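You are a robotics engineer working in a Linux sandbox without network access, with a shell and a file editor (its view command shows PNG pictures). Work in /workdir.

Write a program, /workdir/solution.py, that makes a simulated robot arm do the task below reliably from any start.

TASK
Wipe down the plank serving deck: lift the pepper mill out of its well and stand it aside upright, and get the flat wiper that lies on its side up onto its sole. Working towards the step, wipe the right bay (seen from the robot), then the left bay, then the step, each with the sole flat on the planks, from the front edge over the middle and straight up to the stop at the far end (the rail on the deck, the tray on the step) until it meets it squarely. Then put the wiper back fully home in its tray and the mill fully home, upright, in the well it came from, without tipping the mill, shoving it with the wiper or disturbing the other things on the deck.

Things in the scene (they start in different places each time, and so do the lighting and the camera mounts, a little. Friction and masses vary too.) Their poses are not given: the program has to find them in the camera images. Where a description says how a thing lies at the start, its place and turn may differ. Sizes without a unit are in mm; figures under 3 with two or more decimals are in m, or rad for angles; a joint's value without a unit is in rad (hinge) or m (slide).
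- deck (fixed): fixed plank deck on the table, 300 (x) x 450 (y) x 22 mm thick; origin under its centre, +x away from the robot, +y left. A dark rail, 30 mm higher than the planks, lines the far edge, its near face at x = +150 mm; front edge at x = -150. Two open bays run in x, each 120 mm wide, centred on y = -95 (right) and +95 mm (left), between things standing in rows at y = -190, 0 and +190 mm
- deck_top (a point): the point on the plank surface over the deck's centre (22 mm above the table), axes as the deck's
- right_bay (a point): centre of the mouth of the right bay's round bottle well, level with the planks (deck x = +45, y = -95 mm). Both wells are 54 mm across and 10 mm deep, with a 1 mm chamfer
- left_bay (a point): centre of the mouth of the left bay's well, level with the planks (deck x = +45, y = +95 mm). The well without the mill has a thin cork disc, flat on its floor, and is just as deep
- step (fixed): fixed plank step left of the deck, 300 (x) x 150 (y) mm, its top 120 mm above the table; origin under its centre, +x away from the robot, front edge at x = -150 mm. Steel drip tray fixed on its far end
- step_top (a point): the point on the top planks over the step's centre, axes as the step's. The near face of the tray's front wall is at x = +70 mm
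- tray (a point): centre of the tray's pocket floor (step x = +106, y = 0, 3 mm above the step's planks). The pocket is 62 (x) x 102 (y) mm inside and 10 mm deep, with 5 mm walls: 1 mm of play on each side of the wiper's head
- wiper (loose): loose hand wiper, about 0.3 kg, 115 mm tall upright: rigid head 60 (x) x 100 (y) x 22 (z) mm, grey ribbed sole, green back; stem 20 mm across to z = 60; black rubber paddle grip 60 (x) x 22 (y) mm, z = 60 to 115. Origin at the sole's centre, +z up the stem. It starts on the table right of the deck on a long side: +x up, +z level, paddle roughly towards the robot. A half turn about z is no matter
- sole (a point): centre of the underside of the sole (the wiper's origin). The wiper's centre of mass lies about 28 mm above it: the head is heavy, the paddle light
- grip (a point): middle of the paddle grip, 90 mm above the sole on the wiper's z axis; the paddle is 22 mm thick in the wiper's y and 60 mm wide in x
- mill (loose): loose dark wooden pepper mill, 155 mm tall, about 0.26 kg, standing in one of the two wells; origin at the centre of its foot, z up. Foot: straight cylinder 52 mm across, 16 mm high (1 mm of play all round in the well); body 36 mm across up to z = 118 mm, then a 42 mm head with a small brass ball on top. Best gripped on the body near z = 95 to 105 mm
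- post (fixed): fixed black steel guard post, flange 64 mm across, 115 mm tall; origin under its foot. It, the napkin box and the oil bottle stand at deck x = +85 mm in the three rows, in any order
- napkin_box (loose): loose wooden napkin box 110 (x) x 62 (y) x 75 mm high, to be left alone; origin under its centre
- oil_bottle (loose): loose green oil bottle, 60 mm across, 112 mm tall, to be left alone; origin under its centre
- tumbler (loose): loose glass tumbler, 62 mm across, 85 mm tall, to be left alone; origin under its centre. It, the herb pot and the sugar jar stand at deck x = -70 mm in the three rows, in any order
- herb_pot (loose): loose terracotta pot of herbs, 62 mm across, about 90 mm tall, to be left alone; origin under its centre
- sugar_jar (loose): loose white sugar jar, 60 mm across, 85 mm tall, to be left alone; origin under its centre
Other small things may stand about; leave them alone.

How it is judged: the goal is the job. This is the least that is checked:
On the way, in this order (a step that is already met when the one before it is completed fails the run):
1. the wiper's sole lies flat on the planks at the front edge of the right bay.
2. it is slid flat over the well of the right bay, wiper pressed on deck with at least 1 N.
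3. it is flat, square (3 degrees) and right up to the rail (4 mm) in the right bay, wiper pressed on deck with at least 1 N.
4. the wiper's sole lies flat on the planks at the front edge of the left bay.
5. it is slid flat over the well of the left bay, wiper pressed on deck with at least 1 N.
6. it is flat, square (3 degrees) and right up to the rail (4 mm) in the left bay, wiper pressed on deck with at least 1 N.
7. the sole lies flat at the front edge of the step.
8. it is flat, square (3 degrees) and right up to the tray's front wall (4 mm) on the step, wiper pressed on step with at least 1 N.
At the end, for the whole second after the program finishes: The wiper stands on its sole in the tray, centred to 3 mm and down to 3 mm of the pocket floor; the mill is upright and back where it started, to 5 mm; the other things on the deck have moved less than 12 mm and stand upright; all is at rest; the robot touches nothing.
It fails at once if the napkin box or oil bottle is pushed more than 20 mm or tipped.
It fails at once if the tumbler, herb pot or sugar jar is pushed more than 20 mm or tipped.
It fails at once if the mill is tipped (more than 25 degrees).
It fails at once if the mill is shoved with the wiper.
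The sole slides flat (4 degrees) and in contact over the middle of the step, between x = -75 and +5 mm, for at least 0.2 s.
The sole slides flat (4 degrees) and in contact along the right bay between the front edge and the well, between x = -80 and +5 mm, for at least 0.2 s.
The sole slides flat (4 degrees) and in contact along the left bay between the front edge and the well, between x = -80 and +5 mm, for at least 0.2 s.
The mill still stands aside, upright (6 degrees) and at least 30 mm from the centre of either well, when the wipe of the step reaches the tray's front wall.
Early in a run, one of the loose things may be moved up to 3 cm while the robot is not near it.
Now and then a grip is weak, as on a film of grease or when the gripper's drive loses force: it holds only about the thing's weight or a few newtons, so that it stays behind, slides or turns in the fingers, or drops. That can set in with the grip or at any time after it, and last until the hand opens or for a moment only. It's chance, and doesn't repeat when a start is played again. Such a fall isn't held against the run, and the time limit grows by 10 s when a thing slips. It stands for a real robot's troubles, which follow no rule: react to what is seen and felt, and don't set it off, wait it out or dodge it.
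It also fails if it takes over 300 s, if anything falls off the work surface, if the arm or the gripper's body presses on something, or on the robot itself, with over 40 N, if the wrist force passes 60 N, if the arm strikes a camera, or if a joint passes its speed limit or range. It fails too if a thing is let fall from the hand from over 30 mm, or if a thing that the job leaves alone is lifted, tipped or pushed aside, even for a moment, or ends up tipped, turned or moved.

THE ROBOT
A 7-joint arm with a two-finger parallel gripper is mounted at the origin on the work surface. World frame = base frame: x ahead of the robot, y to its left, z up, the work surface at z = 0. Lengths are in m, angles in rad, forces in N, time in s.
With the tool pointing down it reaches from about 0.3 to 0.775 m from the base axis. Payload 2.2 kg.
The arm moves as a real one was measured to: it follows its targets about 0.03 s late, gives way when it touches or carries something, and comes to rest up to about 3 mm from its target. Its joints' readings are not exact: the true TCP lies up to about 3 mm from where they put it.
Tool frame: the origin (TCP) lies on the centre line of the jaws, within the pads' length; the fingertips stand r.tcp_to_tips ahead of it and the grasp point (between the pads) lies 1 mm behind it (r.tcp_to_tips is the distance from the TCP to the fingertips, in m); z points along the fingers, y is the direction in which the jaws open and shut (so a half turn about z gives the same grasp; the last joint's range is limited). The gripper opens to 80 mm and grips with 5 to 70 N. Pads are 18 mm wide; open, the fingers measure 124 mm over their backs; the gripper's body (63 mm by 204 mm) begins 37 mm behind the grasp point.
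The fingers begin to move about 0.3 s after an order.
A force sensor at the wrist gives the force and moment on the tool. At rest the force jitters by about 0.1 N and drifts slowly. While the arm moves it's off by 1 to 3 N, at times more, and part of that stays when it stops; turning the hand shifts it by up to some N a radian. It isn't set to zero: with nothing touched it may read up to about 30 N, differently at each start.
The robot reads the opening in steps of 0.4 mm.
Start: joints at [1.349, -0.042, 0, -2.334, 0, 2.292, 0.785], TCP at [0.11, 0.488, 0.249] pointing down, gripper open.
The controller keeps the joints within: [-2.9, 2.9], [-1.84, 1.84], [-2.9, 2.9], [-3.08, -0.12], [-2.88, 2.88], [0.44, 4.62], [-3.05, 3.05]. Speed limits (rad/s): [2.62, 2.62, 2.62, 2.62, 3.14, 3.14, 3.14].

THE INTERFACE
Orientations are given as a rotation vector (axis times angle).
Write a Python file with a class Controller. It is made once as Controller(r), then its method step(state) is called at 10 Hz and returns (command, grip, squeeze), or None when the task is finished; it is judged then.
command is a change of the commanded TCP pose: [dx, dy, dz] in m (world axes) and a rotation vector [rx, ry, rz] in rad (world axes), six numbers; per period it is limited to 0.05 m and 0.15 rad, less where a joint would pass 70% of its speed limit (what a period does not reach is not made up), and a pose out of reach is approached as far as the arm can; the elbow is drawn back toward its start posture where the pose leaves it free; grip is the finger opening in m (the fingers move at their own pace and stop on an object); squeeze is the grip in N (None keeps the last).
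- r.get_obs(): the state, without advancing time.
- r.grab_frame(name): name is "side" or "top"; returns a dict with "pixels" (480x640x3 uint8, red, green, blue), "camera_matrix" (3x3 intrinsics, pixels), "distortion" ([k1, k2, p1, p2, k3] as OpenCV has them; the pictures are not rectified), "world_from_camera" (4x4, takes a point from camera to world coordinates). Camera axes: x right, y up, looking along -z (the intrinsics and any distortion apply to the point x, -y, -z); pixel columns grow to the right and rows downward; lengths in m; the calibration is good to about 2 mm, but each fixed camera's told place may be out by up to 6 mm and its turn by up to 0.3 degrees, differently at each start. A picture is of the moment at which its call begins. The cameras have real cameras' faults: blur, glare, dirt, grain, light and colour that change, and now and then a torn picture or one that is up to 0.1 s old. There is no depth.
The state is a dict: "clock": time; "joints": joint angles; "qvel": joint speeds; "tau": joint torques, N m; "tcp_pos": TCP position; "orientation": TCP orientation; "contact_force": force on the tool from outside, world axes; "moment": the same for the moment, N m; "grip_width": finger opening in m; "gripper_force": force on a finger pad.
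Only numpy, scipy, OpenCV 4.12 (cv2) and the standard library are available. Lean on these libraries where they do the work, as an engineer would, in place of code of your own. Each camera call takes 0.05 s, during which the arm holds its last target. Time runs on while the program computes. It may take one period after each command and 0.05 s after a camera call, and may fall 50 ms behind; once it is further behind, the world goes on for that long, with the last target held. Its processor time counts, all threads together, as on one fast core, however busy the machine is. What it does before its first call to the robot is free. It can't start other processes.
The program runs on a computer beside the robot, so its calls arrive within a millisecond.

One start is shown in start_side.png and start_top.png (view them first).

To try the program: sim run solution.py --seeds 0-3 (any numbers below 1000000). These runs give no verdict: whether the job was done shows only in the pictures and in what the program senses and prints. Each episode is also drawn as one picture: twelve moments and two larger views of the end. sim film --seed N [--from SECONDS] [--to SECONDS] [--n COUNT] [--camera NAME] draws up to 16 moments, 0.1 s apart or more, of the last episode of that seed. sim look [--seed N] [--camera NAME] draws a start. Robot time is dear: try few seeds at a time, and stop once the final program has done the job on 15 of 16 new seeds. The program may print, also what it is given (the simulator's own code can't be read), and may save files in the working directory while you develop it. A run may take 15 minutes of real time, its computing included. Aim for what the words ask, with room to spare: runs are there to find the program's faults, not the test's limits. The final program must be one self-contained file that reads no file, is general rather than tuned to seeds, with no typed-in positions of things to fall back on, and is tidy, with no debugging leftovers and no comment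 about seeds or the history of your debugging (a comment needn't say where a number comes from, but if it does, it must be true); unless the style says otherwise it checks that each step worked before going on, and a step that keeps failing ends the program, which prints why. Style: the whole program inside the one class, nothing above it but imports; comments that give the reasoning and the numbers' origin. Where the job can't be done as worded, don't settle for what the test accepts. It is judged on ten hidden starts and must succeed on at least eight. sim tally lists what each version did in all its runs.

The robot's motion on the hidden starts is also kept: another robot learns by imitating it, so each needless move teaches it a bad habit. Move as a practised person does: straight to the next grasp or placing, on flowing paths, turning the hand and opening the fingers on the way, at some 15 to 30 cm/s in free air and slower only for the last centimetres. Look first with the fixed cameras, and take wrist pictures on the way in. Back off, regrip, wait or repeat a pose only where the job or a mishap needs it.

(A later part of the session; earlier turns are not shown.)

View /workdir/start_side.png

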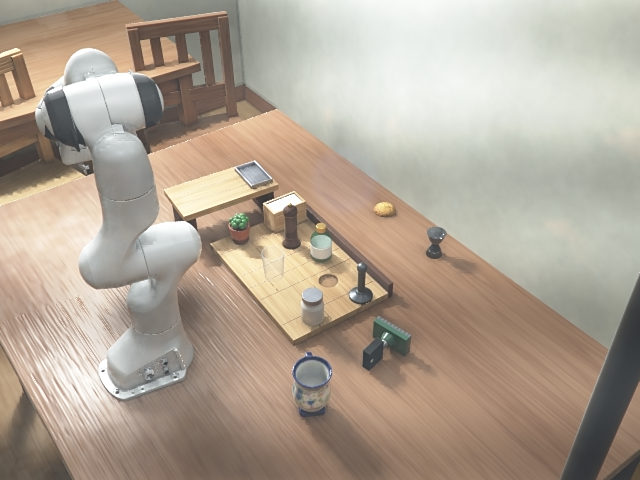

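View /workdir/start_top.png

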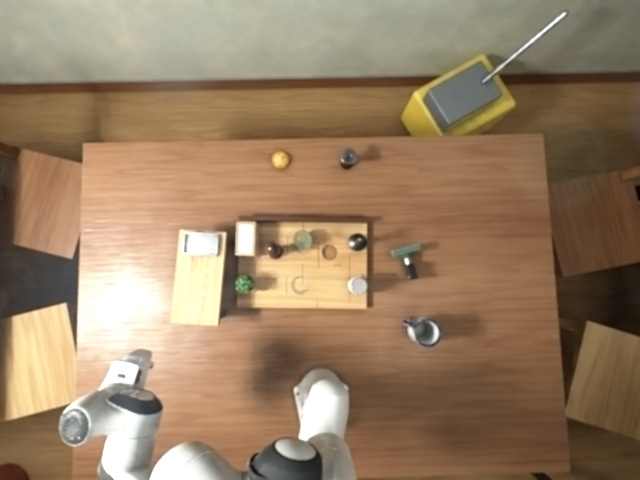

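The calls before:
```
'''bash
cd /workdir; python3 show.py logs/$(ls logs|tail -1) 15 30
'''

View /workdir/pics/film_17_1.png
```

```text
15.05 close2   456.2 -255.2  35.5 |e  -0.3   0.9  -0.5 |r   0.0  -0.0  -0.0 |F  -2.6   0.4  -0.0 |M   0.08   0.00  -0.02 |w 44.2 0.0
15.15 close2   456.2 -255.2  35.5 |e  -0.3   0.9  -0.5 |r   0.0  -0.0  -0.0 |F  -2.4   0.0  -0.2 |M   0.07   0.02  -0.04 |w 34.4 0.0
15.25 close2   456.2 -255.2  35.5 |e  -0.3   0.9  -0.5 |r   0.0  -0.0  -0.0 |F  -2.3   0.3  -0.1 |M   0.07   0.01  -0.04 |w 24.5 0.0
15.35 close2   456.3 -255.1  35.5 |e  -0.2   0.9  -0.5 |r   0.0  -0.0   0.0 |F  -2.8   0.6   0.6 |M   0.15   0.13  -0.02 |w 22.1 5.0
15.45 close2   456.3 -255.1  35.5 |e  -0.2   0.9  -0.5 |r   0.0  -0.0   0.0 |F  -2.9   0.3   0.5 |M   0.15   0.14   0.01 |w 22.1 5.0
15.55 close2   456.3 -255.1  35.5 |e  -0.2   0.9  -0.5 |r   0.0  -0.0   0.0 |F  -3.0   0.4   0.4 |M   0.15   0.15  -0.00 |w 22.1 5.0
15.65 close2   456.3 -255.1  35.5 |e  -0.2   0.9  -0.5 |r   0.0  -0.0   0.0 |F  -2.9   0.5   0.4 |M   0.16   0.15  -0.01 |w 22.1 5.0
15.85 pivot    456.5 -255.1  35.8 |e  -0.7   0.9  -1.9 |r   0.0  -0.0   0.0 |F  -3.0   0.5  -0.9 |M   0.12   0.17  -0.01 |w 22.1 5.0
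15.95 pivot    457.8 -255.1  38.3 |e  -1.4   0.9  -4.1 |r  -0.1  -0.1   0.0 |F  -3.0   0.1  -1.8 |M   0.11   0.20   0.00 |w 22.1 5.0
16.05 pivot    460.9 -255.0  45.1 |e  -1.9   0.9  -4.4 |r  -0.1  -0.2   0.0 |F  -3.0   0.3  -2.2 |M   0.15   0.17  -0.02 |w 22.1 5.0
16.15 pivot    466.1 -255.1  54.7 |e  -2.1   0.7  -3.6 |r  -0.0  -0.3   0.0 |F  -2.4   0.7  -1.5 |M   0.16   0.06  -0.00 |w 22.1 5.0
16.25 pivot    472.9 -255.0  64.5 |e  -2.8   0.7  -3.3 |r   0.0  -0.3   0.0 |F  -3.0   0.6  -1.8 |M   0.12   0.17  -0.01 |w 22.1 5.0
16.35 pivot    481.8 -254.7  74.1 |e  -3.8   0.8  -3.3 |r  -0.0  -0.3   0.0 |F  -3.7  -0.0  -0.9 |M   0.10   0.24  -0.03 |w 22.1 5.0
16.45 pivot    492.9 -254.5  83.5 |e  -4.4   0.8  -2.6 |r  -0.0  -0.3   0.0 |F  -3.0   0.3  -0.9 |M   0.07   0.23  -0.03 |w 22.1 5.0
16.55 pivot    505.7 -253.9  92.4 |e  -5.0   1.2  -0.9 |r  -0.0  -0.4   0.0 |F  -2.7  -0.2  -1.9 |M  -0.01   0.04  -0.05 |w 22.1 5.0
16.65 pivot    519.4 -253.6  98.9 |e  -5.5   1.2   0.3 |r  -0.0  -0.4   0.0 |F  -3.4  -0.2   1.1 |M   0.06   0.26  -0.06 |w 22.1 5.0
16.75 pivot    533.9 -253.4 103.0 |e  -5.5   1.2   1.5 |r   0.0  -0.4   0.0 |F  -3.8   0.3   2.6 |M   0.06   0.26  -0.05 |w 22.1 5.0
16.85 pivot    548.5 -253.1 105.0 |e  -4.7   1.2   2.5 |r  -0.0  -0.4   0.0 |F  -2.5  -0.0   2.8 |M   0.06   0.17  -0.05 |w 22.1 5.0
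16.95 pivot    561.8 -252.9 105.0 |e  -3.8   1.2   3.1 |r  -0.0  -0.4   0.0 |F  -2.3  -0.2   4.8 |M   0.09   0.04  -0.05 |w 22.1 5.0
17.05 pivot    573.3 -252.7 103.5 |e  -2.6   1.2   3.3 |r  -0.0  -0.5   0.0 |F  -1.4   0.2   4.2 |M   0.11  -0.09  -0.04 |w 22.1 5.0
17.15 pivot    582.4 -252.5 101.4 |e  -1.4   1.2   3.2 |r   0.0  -0.5   0.0 |F  -0.4   0.8   4.1 |M   0.14  -0.22  -0.05 |w 22.1 5.0
17.25 pivot    588.6 -252.4  99.5 |e  -0.1   1.2   2.9 |r   0.0  -0.5   0.0 |F  -0.6   0.5   3.9 |M   0.19  -0.29  -0.05 |w 22.1 5.0
17.35 pivot    591.6 -252.4  98.4 |e   1.2   1.2   2.4 |r   0.0  -0.4  -0.0 |F  -0.3   0.7   3.5 |M   0.23  -0.32  -0.05 |w 22.1 5.0
17.45 rest     591.9 -252.4  98.2 |e   1.5   1.2   2.2 |r   0.0  -0.4  -0.0 |F  -0.5   1.1   4.6 |M   0.28  -0.34  -0.04 |w 22.1 5.0
17.55 rest     591.9 -252.4  98.2 |e   1.5   1.3   2.2 |r   0.0  -0.4  -0.0 |F  -0.5   0.7   4.1 |M   0.24  -0.32  -0.04 |w 22.1 5.0
17.65 rest     592.0 -252.4  98.2 |e   1.5   1.3   2.2 |r  -0.0  -0.4  -0.0 |F  -0.6   0.5   4.0 |M   0.23  -0.33  -0.05 |w 22.1 5.0
17.75 rest     592.0 -252.4  98.2 |e   1.5   1.3   2.2 |r  -0.0  -0.4  -0.0 |F  -0.2   0.3   4.4 |M   0.22  -0.33  -0.05 |w 22.1 5.0
17.95 squeeze  592.0 -252.4  98.2 |e   1.5   1.3   2.2 |r  -0.0  -0.4  -0.0 |F  -0.5   0.7   4.3 |M   0.23  -0.33  -0.04 |w 21.3 60.0
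18.05 squeeze  592.0 -252.4  98.2 |e   1.5   1.3   2.2 |r  -0.0  -0.4  -0.0 |F  -0.5   0.6   4.4 |M   0.23  -0.32  -0.04 |w 21.3 60.0
18.15 squeeze  592.0 -252.4  98.2 |e   1.5   1.3   2.2 |r  -0.0  -0.4  -0.0 |F  -0.5   0.6   4.1 |M   0.22  -0.33  -0.05 |w 21.3 60.0
18.25 squeeze  592.0 -252.4  98.2 |e   1.5   1.3   2.2 |r  -0.0  -0.4  -0.0 |F  -0.3   0.5   4.4 |M   0.23  -0.32  -0.04 |w 21.3 60.0
18.35 squeeze  592.0 -252.4  98.2 |e   1.5   1.3   2.2 |r  -0.0  -0.4  -0.0 |F  -0.2   0.6   4.3 |M   0.24  -0.32  -0.04 |w 21.3 60.0
18.45 squeeze  592.0 -252.4  98.2 |e   1.5   1.3   2.2 |r  -0.0  -0.4  -0.0 |F  -0.8   0.8   4.3 |M   0.24  -0.32  -0.04 |w 21.3 60.0
18.75 carry2   592.0 -252.4  98.4 |e   1.5   1.2  -0.0 |r  -0.0  -0.4  -0.0 |F  -0.9   0.5   1.7 |M   0.23  -0.26  -0.06 |w 21.3 60.0
18.85 carry2   590.8 -252.7  99.4 |e   0.3   0.9  -6.1 |r   0.0  -0.1  -0.1 |F  -2.2   0.6  -4.5 |M   0.10   0.06  -0.03 |w 21.3 60.0
18.95 carry2   591.1 -253.5 108.0 |e   0.7   0.1  -9.4 |r  -0.1  -0.2  -0.1 |F  -1.9  -0.0  -5.5 |M   0.04  -0.01  -0.03 |w 21.3 60.0
19.05 carry2   588.3 -252.8 124.4 |e   6.7  -0.6  -6.0 |r  -0.0  -0.2  -0.2 |F  -0.5   0.2  -3.3 |M   0.03  -0.25  -0.03 |w 21.3 60.0
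19.15 carry2   572.6 -249.7 136.4 |e  11.2  -1.0   0.9 |r   0.2   0.2  -0.2 |F  -0.1  -1.2  -2.1 |M   0.01  -0.30  -0.04 |w 21.3 60.0
19.25 carry2   545.7 -245.7 136.5 |e   9.4  -1.3   0.7 |r   0.3   0.5  -0.2 |F  -1.0  -0.6  -1.8 |M   0.03  -0.02  -0.03 |w 21.3 60.0
19.35 carry2   518.0 -241.3 132.4 |e   7.6  -1.4  -3.3 |r   0.3   0.4  -0.2 |F  -2.9  -0.1  -4.5 |M   0.02   0.04  -0.03 |w 21.3 60.0
19.45 carry2   492.5 -236.3 132.1 |e   8.1  -0.8  -3.5 |r   0.2   0.3  -0.2 |F  -1.9  -0.5  -3.2 |M   0.06  -0.03  -0.03 |w 21.3 60.0
19.55 carry2   467.2 -231.6 133.9 |e   8.7  -0.6  -1.5 |r   0.3   0.3  -0.2 |F  -1.8  -0.1  -3.2 |M   0.07  -0.06  -0.03 |w 21.3 60.0
19.65 carry2   440.8 -227.3 133.9 |e   8.1  -0.7  -1.4 |r   0.3   0.3  -0.2 |F  -2.8  -0.4  -2.8 |M   0.04  -0.01  -0.04 |w 21.3 60.0
19.75 carry2   414.5 -222.9 133.0 |e   7.7  -0.7  -2.2 |r   0.3   0.3  -0.2 |F  -2.4  -1.0  -3.1 |M   0.04   0.01  -0.03 |w 21.3 60.0
19.85 carry2   389.0 -217.6 132.8 |e   7.6  -1.7  -2.3 |r   0.3   0.3  -0.3 |F  -2.3  -0.5  -3.4 |M  -0.02   0.00  -0.04 |w 21.3 60.0
19.95 carry2   366.1 -206.6 133.2 |e   4.4  -7.5  -1.8 |r   0.3   0.3  -0.2 |F  -3.1  -1.8  -3.2 |M  -0.20   0.11  -0.04 |w 21.3 60.0
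20.05 carry2   352.6 -183.8 133.5 |e  -1.4  -9.6  -1.5 |r   0.3   0.2  -0.0 |F  -5.0  -1.4  -3.1 |M  -0.15   0.28  -0.04 |w 21.3 60.0
20.15 carry2   350.9 -153.6 133.9 |e  -0.7  -5.6  -1.1 |r   0.1   0.2   0.2 |F  -3.1   0.9  -2.4 |M   0.16   0.01  -0.03 |w 21.3 60.0
20.25 carry2   350.9 -126.4 133.6 |e   1.6  -4.5  -1.4 |r   0.0   0.3   0.2 |F  -0.9   1.2  -3.0 |M   0.16  -0.12  -0.05 |w 21.3 60.0
20.35 carry2   347.9 -102.5 133.3 |e   1.0  -6.8  -1.7 |r   0.1   0.3   0.2 |F  -1.7  -0.8  -3.4 |M  -0.01  -0.03  -0.03 |w 21.3 60.0
20.45 carry2   344.9 -76.8 133.6 |e   0.4  -7.3  -1.4 |r   0.0   0.3   0.2 |F  -1.4   0.0  -4.4 |M  -0.00   0.00  -0.03 |w 21.3 60.0
20.55 carry2   342.6 -49.9 133.9 |e   0.3  -5.8  -1.1 |r  -0.0   0.2   0.2 |F  -2.3   0.0  -2.9 |M   0.10  -0.03  -0.04 |w 21.3 60.0
20.65 carry2   341.6 -26.3 133.8 |e  -1.6  -3.5  -0.6 |r  -0.0   0.2   0.2 |F  -3.0   0.8  -3.4 |M   0.19   0.06  -0.02 |w 21.3 60.0
20.75 carry2   345.1 -10.2 133.5 |e  -6.3  -0.9   1.1 |r  -0.1  -0.0   0.2 |F  -3.6   0.9  -3.3 |M   0.19   0.17  -0.02 |w 21.3 60.0
20.85 carry2   355.4  -3.4 131.8 |e  -7.3   4.0   1.9 |r   0.0  -0.1   0.1 |F  -3.3   1.4  -2.8 |M   0.30   0.09  -0.02 |w 21.3 60.0
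20.95 carry2   367.2  -5.0 128.3 |e  -2.5   1.8  -0.2 |r   0.2   0.0  -0.0 |F  -1.2  -0.6  -3.8 |M   0.04  -0.16  -0.03 |w 21.3 60.0
21.05 carry2   372.0  -6.9 126.2 |e   0.1  -0.3  -1.8 |r   0.2   0.2  -0.1 |F  -1.2  -0.5  -3.7 |M   0.01  -0.13  -0.02 |w 21.3 60.0
21.15 down     371.8  -6.2 126.2 |e  -0.2   0.4  -0.8 |r   0.2   0.2  -0.0 |F  -2.2  -0.0  -3.3 |M   0.05  -0.03  -0.03 |w 21.3 60.0
21.25 down     371.1  -5.3 125.7 |e  -0.8   1.3  -0.3 |r   0.1   0.2  -0.0 |F  -2.0   0.2  -3.4 |M   0.11  -0.02  -0.04 |w 21.3 60.0
21.35 down     370.8  -5.8 125.3 |e  -1.2   0.8   0.3 |r   0.1   0.1  -0.0 |F  -2.4   0.1  -3.1 |M   0.05   0.01  -0.03 |w 21.3 60.0
21.45 down     370.7  -6.2 124.3 |e  -1.2   0.5   0.3 |r   0.1   0.1  -0.0 |F  -2.2  -0.2  -2.9 |M   0.03  -0.02  -0.03 |w 21.3 60.0
21.55 down     370.7  -5.9 123.0 |e  -1.2   0.7  -0.0 |r   0.1   0.1  -0.0 |F  -2.3   0.4  -3.0 |M   0.07   0.00  -0.02 |w 21.3 60.0
21.65 down     370.8  -5.8 122.0 |e  -1.2   0.8  -0.0 |r   0.1   0.1  -0.0 |F  -2.2   0.3  -3.1 |M   0.07  -0.01  -0.04 |w 21.3 60.0
21.75 down     370.8  -5.9 121.1 |e  -1.2   0.7   0.1 |r   0.1   0.1  -0.0 |F  -2.1  -0.0  -2.9 |M   0.06  -0.02  -0.03 |w 21.3 60.0
21.85 down     370.8  -6.0 120.1 |e  -1.2   0.6   0.1 |r   0.1   0.1  -0.0 |F  -2.1  -0.0  -2.9 |M   0.06  -0.00  -0.03 |w 21.3 60.0
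21.95 down     371.1  -5.8 119.7 |e  -0.9   0.8   0.7 |r   0.1   0.0  -0.0 |F  -2.3   0.5   0.4 |M   0.05   0.15  -0.04 |w 21.3 60.0
22.05 down     371.2  -5.8 119.6 |e  -0.8   0.8   1.6 |r   0.1   0.0  -0.0 |F  -2.3   0.4   2.3 |M   0.10   0.22  -0.06 |w 21.3 60.0
22.15 down     371.6  -5.7 119.4 |e  -0.4   0.9   2.4 |r   0.0  -0.1  -0.0 |F  -2.8   0.8   5.4 |M   0.13   0.35  -0.04 |w 21.3 60.0
22.25 down     371.9  -5.7 119.3 |e  -0.0   1.0   3.3 |r   0.0  -0.1  -0.0 |F  -2.7   1.0   7.9 |M   0.15   0.52  -0.05 |w 21.3 60.0
22.35 down     372.2  -5.6 119.2 |e   0.2   1.0   3.2 |r   0.0  -0.1  -0.0 |F  -2.9   0.9   8.5 |M   0.19   0.59  -0.05 |w 21.3 60.0
22.45 down     372.2  -5.6 119.2 |e   0.2   1.0   3.2 |r   0.0  -0.1  -0.0 |F  -3.1   0.9   7.9 |M   0.17   0.60  -0.04 |w 21.3 60.0
22.55 down     372.2  -5.6 119.2 |e   0.2   1.0   3.2 |r   0.0  -0.1  -0.0 |F  -3.2   0.9   8.1 |M   0.17   0.61  -0.05 |w 21.3 60.0
22.65 down     372.2  -5.6 119.2 |e   0.2   1.0   3.2 |r   0.0  -0.1  -0.0 |F  -3.3   0.8   7.8 |M   0.16   0.61  -0.05 |w 21.3 60.0
22.85 wipe     372.7  -5.6 119.1 |e  -1.6   0.8   3.1 |r   0.0  -0.1  -0.0 |F  -4.3   0.6   7.9 |M   0.12   0.96  -0.06 |w 21.3 60.0
22.95 wipe     375.9  -5.4 118.7 |e  -5.3   0.4   2.7 |r  -0.0  -0.1  -0.0 |F  -6.7   0.2   9.8 |M  -0.07   1.65  -0.05 |w 21.3 60.0
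23.05 wipe     386.0  -4.8 119.0 |e  -6.9  -0.0   3.0 |r  -0.0  -0.2  -0.0 |F  -5.6  -0.1   6.5 |M  -0.09   1.27  -0.04 |w 21.3 60.0
23.15 wipe     400.8  -3.4 118.9 |e  -6.4   0.1   2.9 |r   0.0  -0.2  -0.0 |F  -5.7  -0.5   8.1 |M  -0.11   1.36  -0.05 |w 21.3 60.0
23.25 wipe     416.1  -2.0 118.9 |e  -5.5   0.1   2.9 |r   0.1  -0.1  -0.0 |F  -5.2  -0.4   7.9 |M  -0.10   1.26  -0.05 |w 21.3 60.0
23.35 wipe     430.4  -0.8 119.0 |e  -5.7   0.0   3.0 |r   0.1  -0.1  -0.0 |F  -6.0  -0.6   8.0 |M  -0.13   1.27  -0.05 |w 21.3 60.0
23.45 wipe     444.3   0.6 119.0 |e  -6.1   0.1   3.0 |r   0.1  -0.1  -0.0 |F  -5.6   0.1   7.6 |M  -0.11   1.24  -0.05 |w 21.3 60.0
23.55 wipe     458.8   2.0 119.1 |e  -6.1   0.2   3.1 |r   0.1  -0.2  -0.0 |F  -5.2  -0.3   7.5 |M  -0.12   1.21  -0.05 |w 21.3 60.0
23.65 wipe     473.3   3.3 119.1 |e  -6.0   0.2   3.1 |r   0.1  -0.1  -0.0 |F  -6.1  -0.3   7.1 |M  -0.12   1.20  -0.04 |w 21.3 60.0
23.75 wipe     487.6   4.6 119.1 |e  -6.1   0.2   3.1 |r   0.1  -0.1  -0.0 |F  -5.1  -0.5   7.0 |M  -0.11   1.18  -0.03 |w 21.3 60.0
23.85 wipe     501.9   5.9 119.1 |e  -6.2   0.2   3.1 |r   0.1  -0.1  -0.0 |F  -5.1  -0.6   6.9 |M  -0.11   1.18  -0.06 |w 21.3 60.0
23.95 wipe     516.3   7.2 119.1 |e  -6.2   0.2   3.1 |r   0.1  -0.1  -0.0 |F  -5.0   0.6   6.9 |M  -0.12   1.16  -0.04 |w 21.3 60.0
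24.05 wipe     530.7   8.5 119.2 |e  -6.3   0.2   3.2 |r   0.1  -0.1  -0.0 |F  -5.0   0.2   6.8 |M  -0.09   1.16  -0.04 |w 21.3 60.0
24.15 wipe     545.0   9.8 119.2 |e  -6.3   0.2   3.2 |r   0.2  -0.1  -0.0 |F  -5.2  -0.1   7.0 |M  -0.11   1.14  -0.04 |w 21.3 60.0
24.25 wipe     559.4  11.1 119.2 |e  -6.4   0.2   3.2 |r   0.2  -0.1  -0.0 |F  -4.5  -0.5   7.4 |M  -0.11   1.15  -0.04 |w 21.3 60.0
24.35 wipe     573.7  12.4 119.2 |e  -6.4   0.2   3.2 |r   0.2  -0.1  -0.0 |F  -4.8  -1.4   6.9 |M  -0.11   1.13  -0.04 |w 21.3 60.0
24.45 wipe     586.9  13.6 119.2 |e  -4.8   0.4   3.2 |r   0.2  -0.1  -0.0 |F  -4.4  -0.4   7.4 |M  -0.11   1.13  -0.05 |w 21.3 60.0
24.55 wipe     596.0  14.3 119.1 |e  -2.7   0.4   3.1 |r   0.1   0.0   0.0 |F  -4.1  -0.2   6.8 |M  -0.06   1.13  -0.04 |w 21.3 60.0
24.65 wipe     599.8  14.6 119.1 |e  -1.3   0.5   3.1 |r   0.1   0.1   0.0 |F  -4.5   0.4   6.8 |M   0.01   1.13  -0.03 |w 21.3 60.0
24.75 rail     600.2  14.6 119.1 |e  -1.9   0.4   3.1 |r   0.0   0.1   0.1 |F  -4.8   0.2   6.6 |M   0.08   1.17  -0.05 |w 21.3 60.0
24.85 rail     600.6  14.6 119.1 |e  -2.4   0.4   3.1 |r  -0.0   0.1   0.0 |F  -4.6  -0.3   6.7 |M   0.07   1.16  -0.03 |w 21.3 60.0
24.95 rail     601.9  14.7 119.1 |e  -2.2   0.3   3.1 |r  -0.0   0.0  -0.0 |F  -4.8  -0.0   6.7 |M   0.08   1.18  -0.01 |w 21.3 60.0
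25.05 rail     603.0  14.8 119.1 |e  -2.1   0.3   3.1 |r  -0.0   0.1  -0.1 |F  -4.9  -0.2   6.6 |M   0.07   1.15  -0.01 |w 21.3 60.0
25.15 rail     604.0  14.9 119.1 |e  -2.0   0.4   3.1 |r  -0.1   0.0  -0.1 |F  -4.7  -0.2   6.8 |M   0.08   1.15  -0.03 |w 21.3 60.0
25.25 rail     604.9  15.0 119.1 |e  -2.1   0.4   3.1 |r  -0.1   0.0  -0.1 |F  -4.6  -0.1   6.7 |M   0.08   1.15  -0.02 |w 21.3 60.0
25.35 rail     605.9  15.1 119.1 |e  -2.1   0.4   3.1 |r  -0.1   0.0  -0.1 |F  -4.9  -0.4   6.6 |M   0.10   1.14  -0.02 |w 21.3 60.0
25.45 rail     606.9  15.2 119.1 |e  -2.1   0.4   3.1 |r  -0.1   0.0  -0.1 |F  -4.7  -0.3   6.6 |M   0.10   1.15  -0.04 |w 21.3 60.0
25.55 rail     607.9  15.3 119.1 |e  -2.1   0.4   3.1 |r  -0.1   0.0  -0.1 |F  -4.8  -0.3   6.1 |M   0.10   1.15  -0.02 |w 21.3 60.0
25.65 rail     608.9  15.4 119.1 |e  -2.1   0.4   3.1 |r  -0.1   0.0  -0.1 |F  -4.8  -0.1   6.5 |M   0.10   1.13  -0.02 |w 21.3 60.0
25.75 rail     609.9  15.5 119.1 |e  -2.1   0.4   3.1 |r  -0.1   0.0  -0.1 |F  -4.7   0.0   6.5 |M   0.09   1.13  -0.03 |w 21.3 60.0
25.85 rail     610.9  15.6 119.1 |e  -2.1   0.4   3.1 |r  -0.1   0.0  -0.1 |F  -4.3   0.1   6.6 |M   0.10   1.12  -0.04 |w 21.3 60.0
25.95 rail     611.9  15.7 119.1 |e  -2.1   0.4   3.1 |r  -0.0   0.0  -0.1 |F  -4.7   0.1   6.9 |M   0.09   1.13  -0.02 |w 21.3 60.0
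26.05 rail     612.9  15.8 119.1 |e  -2.1   0.4   3.1 |r  -0.0   0.0  -0.1 |F  -4.4  -0.2   6.7 |M   0.09   1.13  -0.02 |w 21.3 60.0
26.15 rail     613.9  15.9 119.1 |e  -2.1   0.4   3.1 |r  -0.0   0.1  -0.1 |F  -4.8  -0.2   6.3 |M   0.10   1.14  -0.02 |w 21.3 60.0
26.25 rail     614.9  15.9 119.1 |e  -2.1   0.4   3.1 |r  -0.0   0.1  -0.1 |F  -4.5  -0.2   6.3 |M   0.10   1.14  -0.03 |w 21.3 60.0
26.35 rail     615.9  16.0 119.1 |e  -2.1   0.4   3.1 |r  -0.0   0.1  -0.1 |F  -4.6  -0.4   6.6 |M   0.10   1.13  -0.01 |w 21.3 60.0
26.45 rail     616.9  16.1 119.1 |e  -2.1   0.4   3.1 |r  -0.0   0.1  -0.1 |F  -5.0  -0.3   6.5 |M   0.09   1.13  -0.04 |w 21.3 60.0
26.55 rail     617.7  16.2 119.1 |e  -2.3   0.4   3.1 |r  -0.0   0.1  -0.1 |F  -5.6  -0.4   6.7 |M   0.10   1.30  -0.01 |w 21.3 60.0
26.65 rail     618.2  16.3 118.9 |e  -2.8   0.4   2.9 |r  -0.1   0.2  -0.1 |F  -6.1  -0.3   6.9 |M   0.08   1.49   0.03 |w 21.3 60.0
26.75 rail     618.7  16.3 118.8 |e  -3.3   0.4   2.8 |r  -0.1   0.3  -0.0 |F  -7.0  -0.4   6.7 |M   0.06   1.72   0.05 |w 21.3 60.0
26.85 rail     618.9  16.4 118.8 |e  -4.0   0.3   2.8 |r  -0.1   0.4  -0.0 |F  -8.9  -0.3   7.7 |M   0.05   2.11   0.09 |w 21.3 60.0
26.95 rail     619.0  16.4 118.8 |e  -4.9   0.2   2.8 |r  -0.1   0.5  -0.0 |F -10.6  -0.4   8.0 |M   0.01   2.45   0.08 |w 21.3 60.0
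27.05 rail     619.1  16.4 118.8 |e  -5.9   0.1   2.8 |r  -0.1   0.6  -0.0 |F -12.6  -0.5   8.8 |M  -0.02   2.81   0.07 |w 21.3 60.0
27.15 rail     619.2  16.4 118.8 |e  -6.7   0.0   2.8 |r  -0.1   0.7  -0.0 |F -14.1  -1.0   8.9 |M  -0.04   3.12   0.11 |w 21.3 60.0
27.25 rail     619.6  16.4 118.9 |e  -7.3  -0.0   2.9 |r  -0.1   0.8  -0.0 |F -15.3  -0.8   9.9 |M  -0.08   3.43   0.08 |w 21.3 60.0
27.35 rail     619.8  16.4 119.0 |e  -7.1   0.0   3.0 |r  -0.1   0.9  -0.0 |F -15.4  -0.9  10.0 |M  -0.07   3.47   0.09 |w 21.3 60.0
27.45 rail     619.8  16.4 119.0 |e  -7.1   0.0   3.0 |r  -0.1   0.9  -0.0 |F -15.2  -0.7   9.5 |M  -0.06   3.49   0.08 |w 21.3 60.0
27.55 rail     619.8  16.4 119.0 |e  -7.1   0.0   3.0 |r  -0.1   0.9  -0.0 |F -15.5  -0.8  10.0 |M  -0.06   3.50   0.09 |w 21.3 60.0
```

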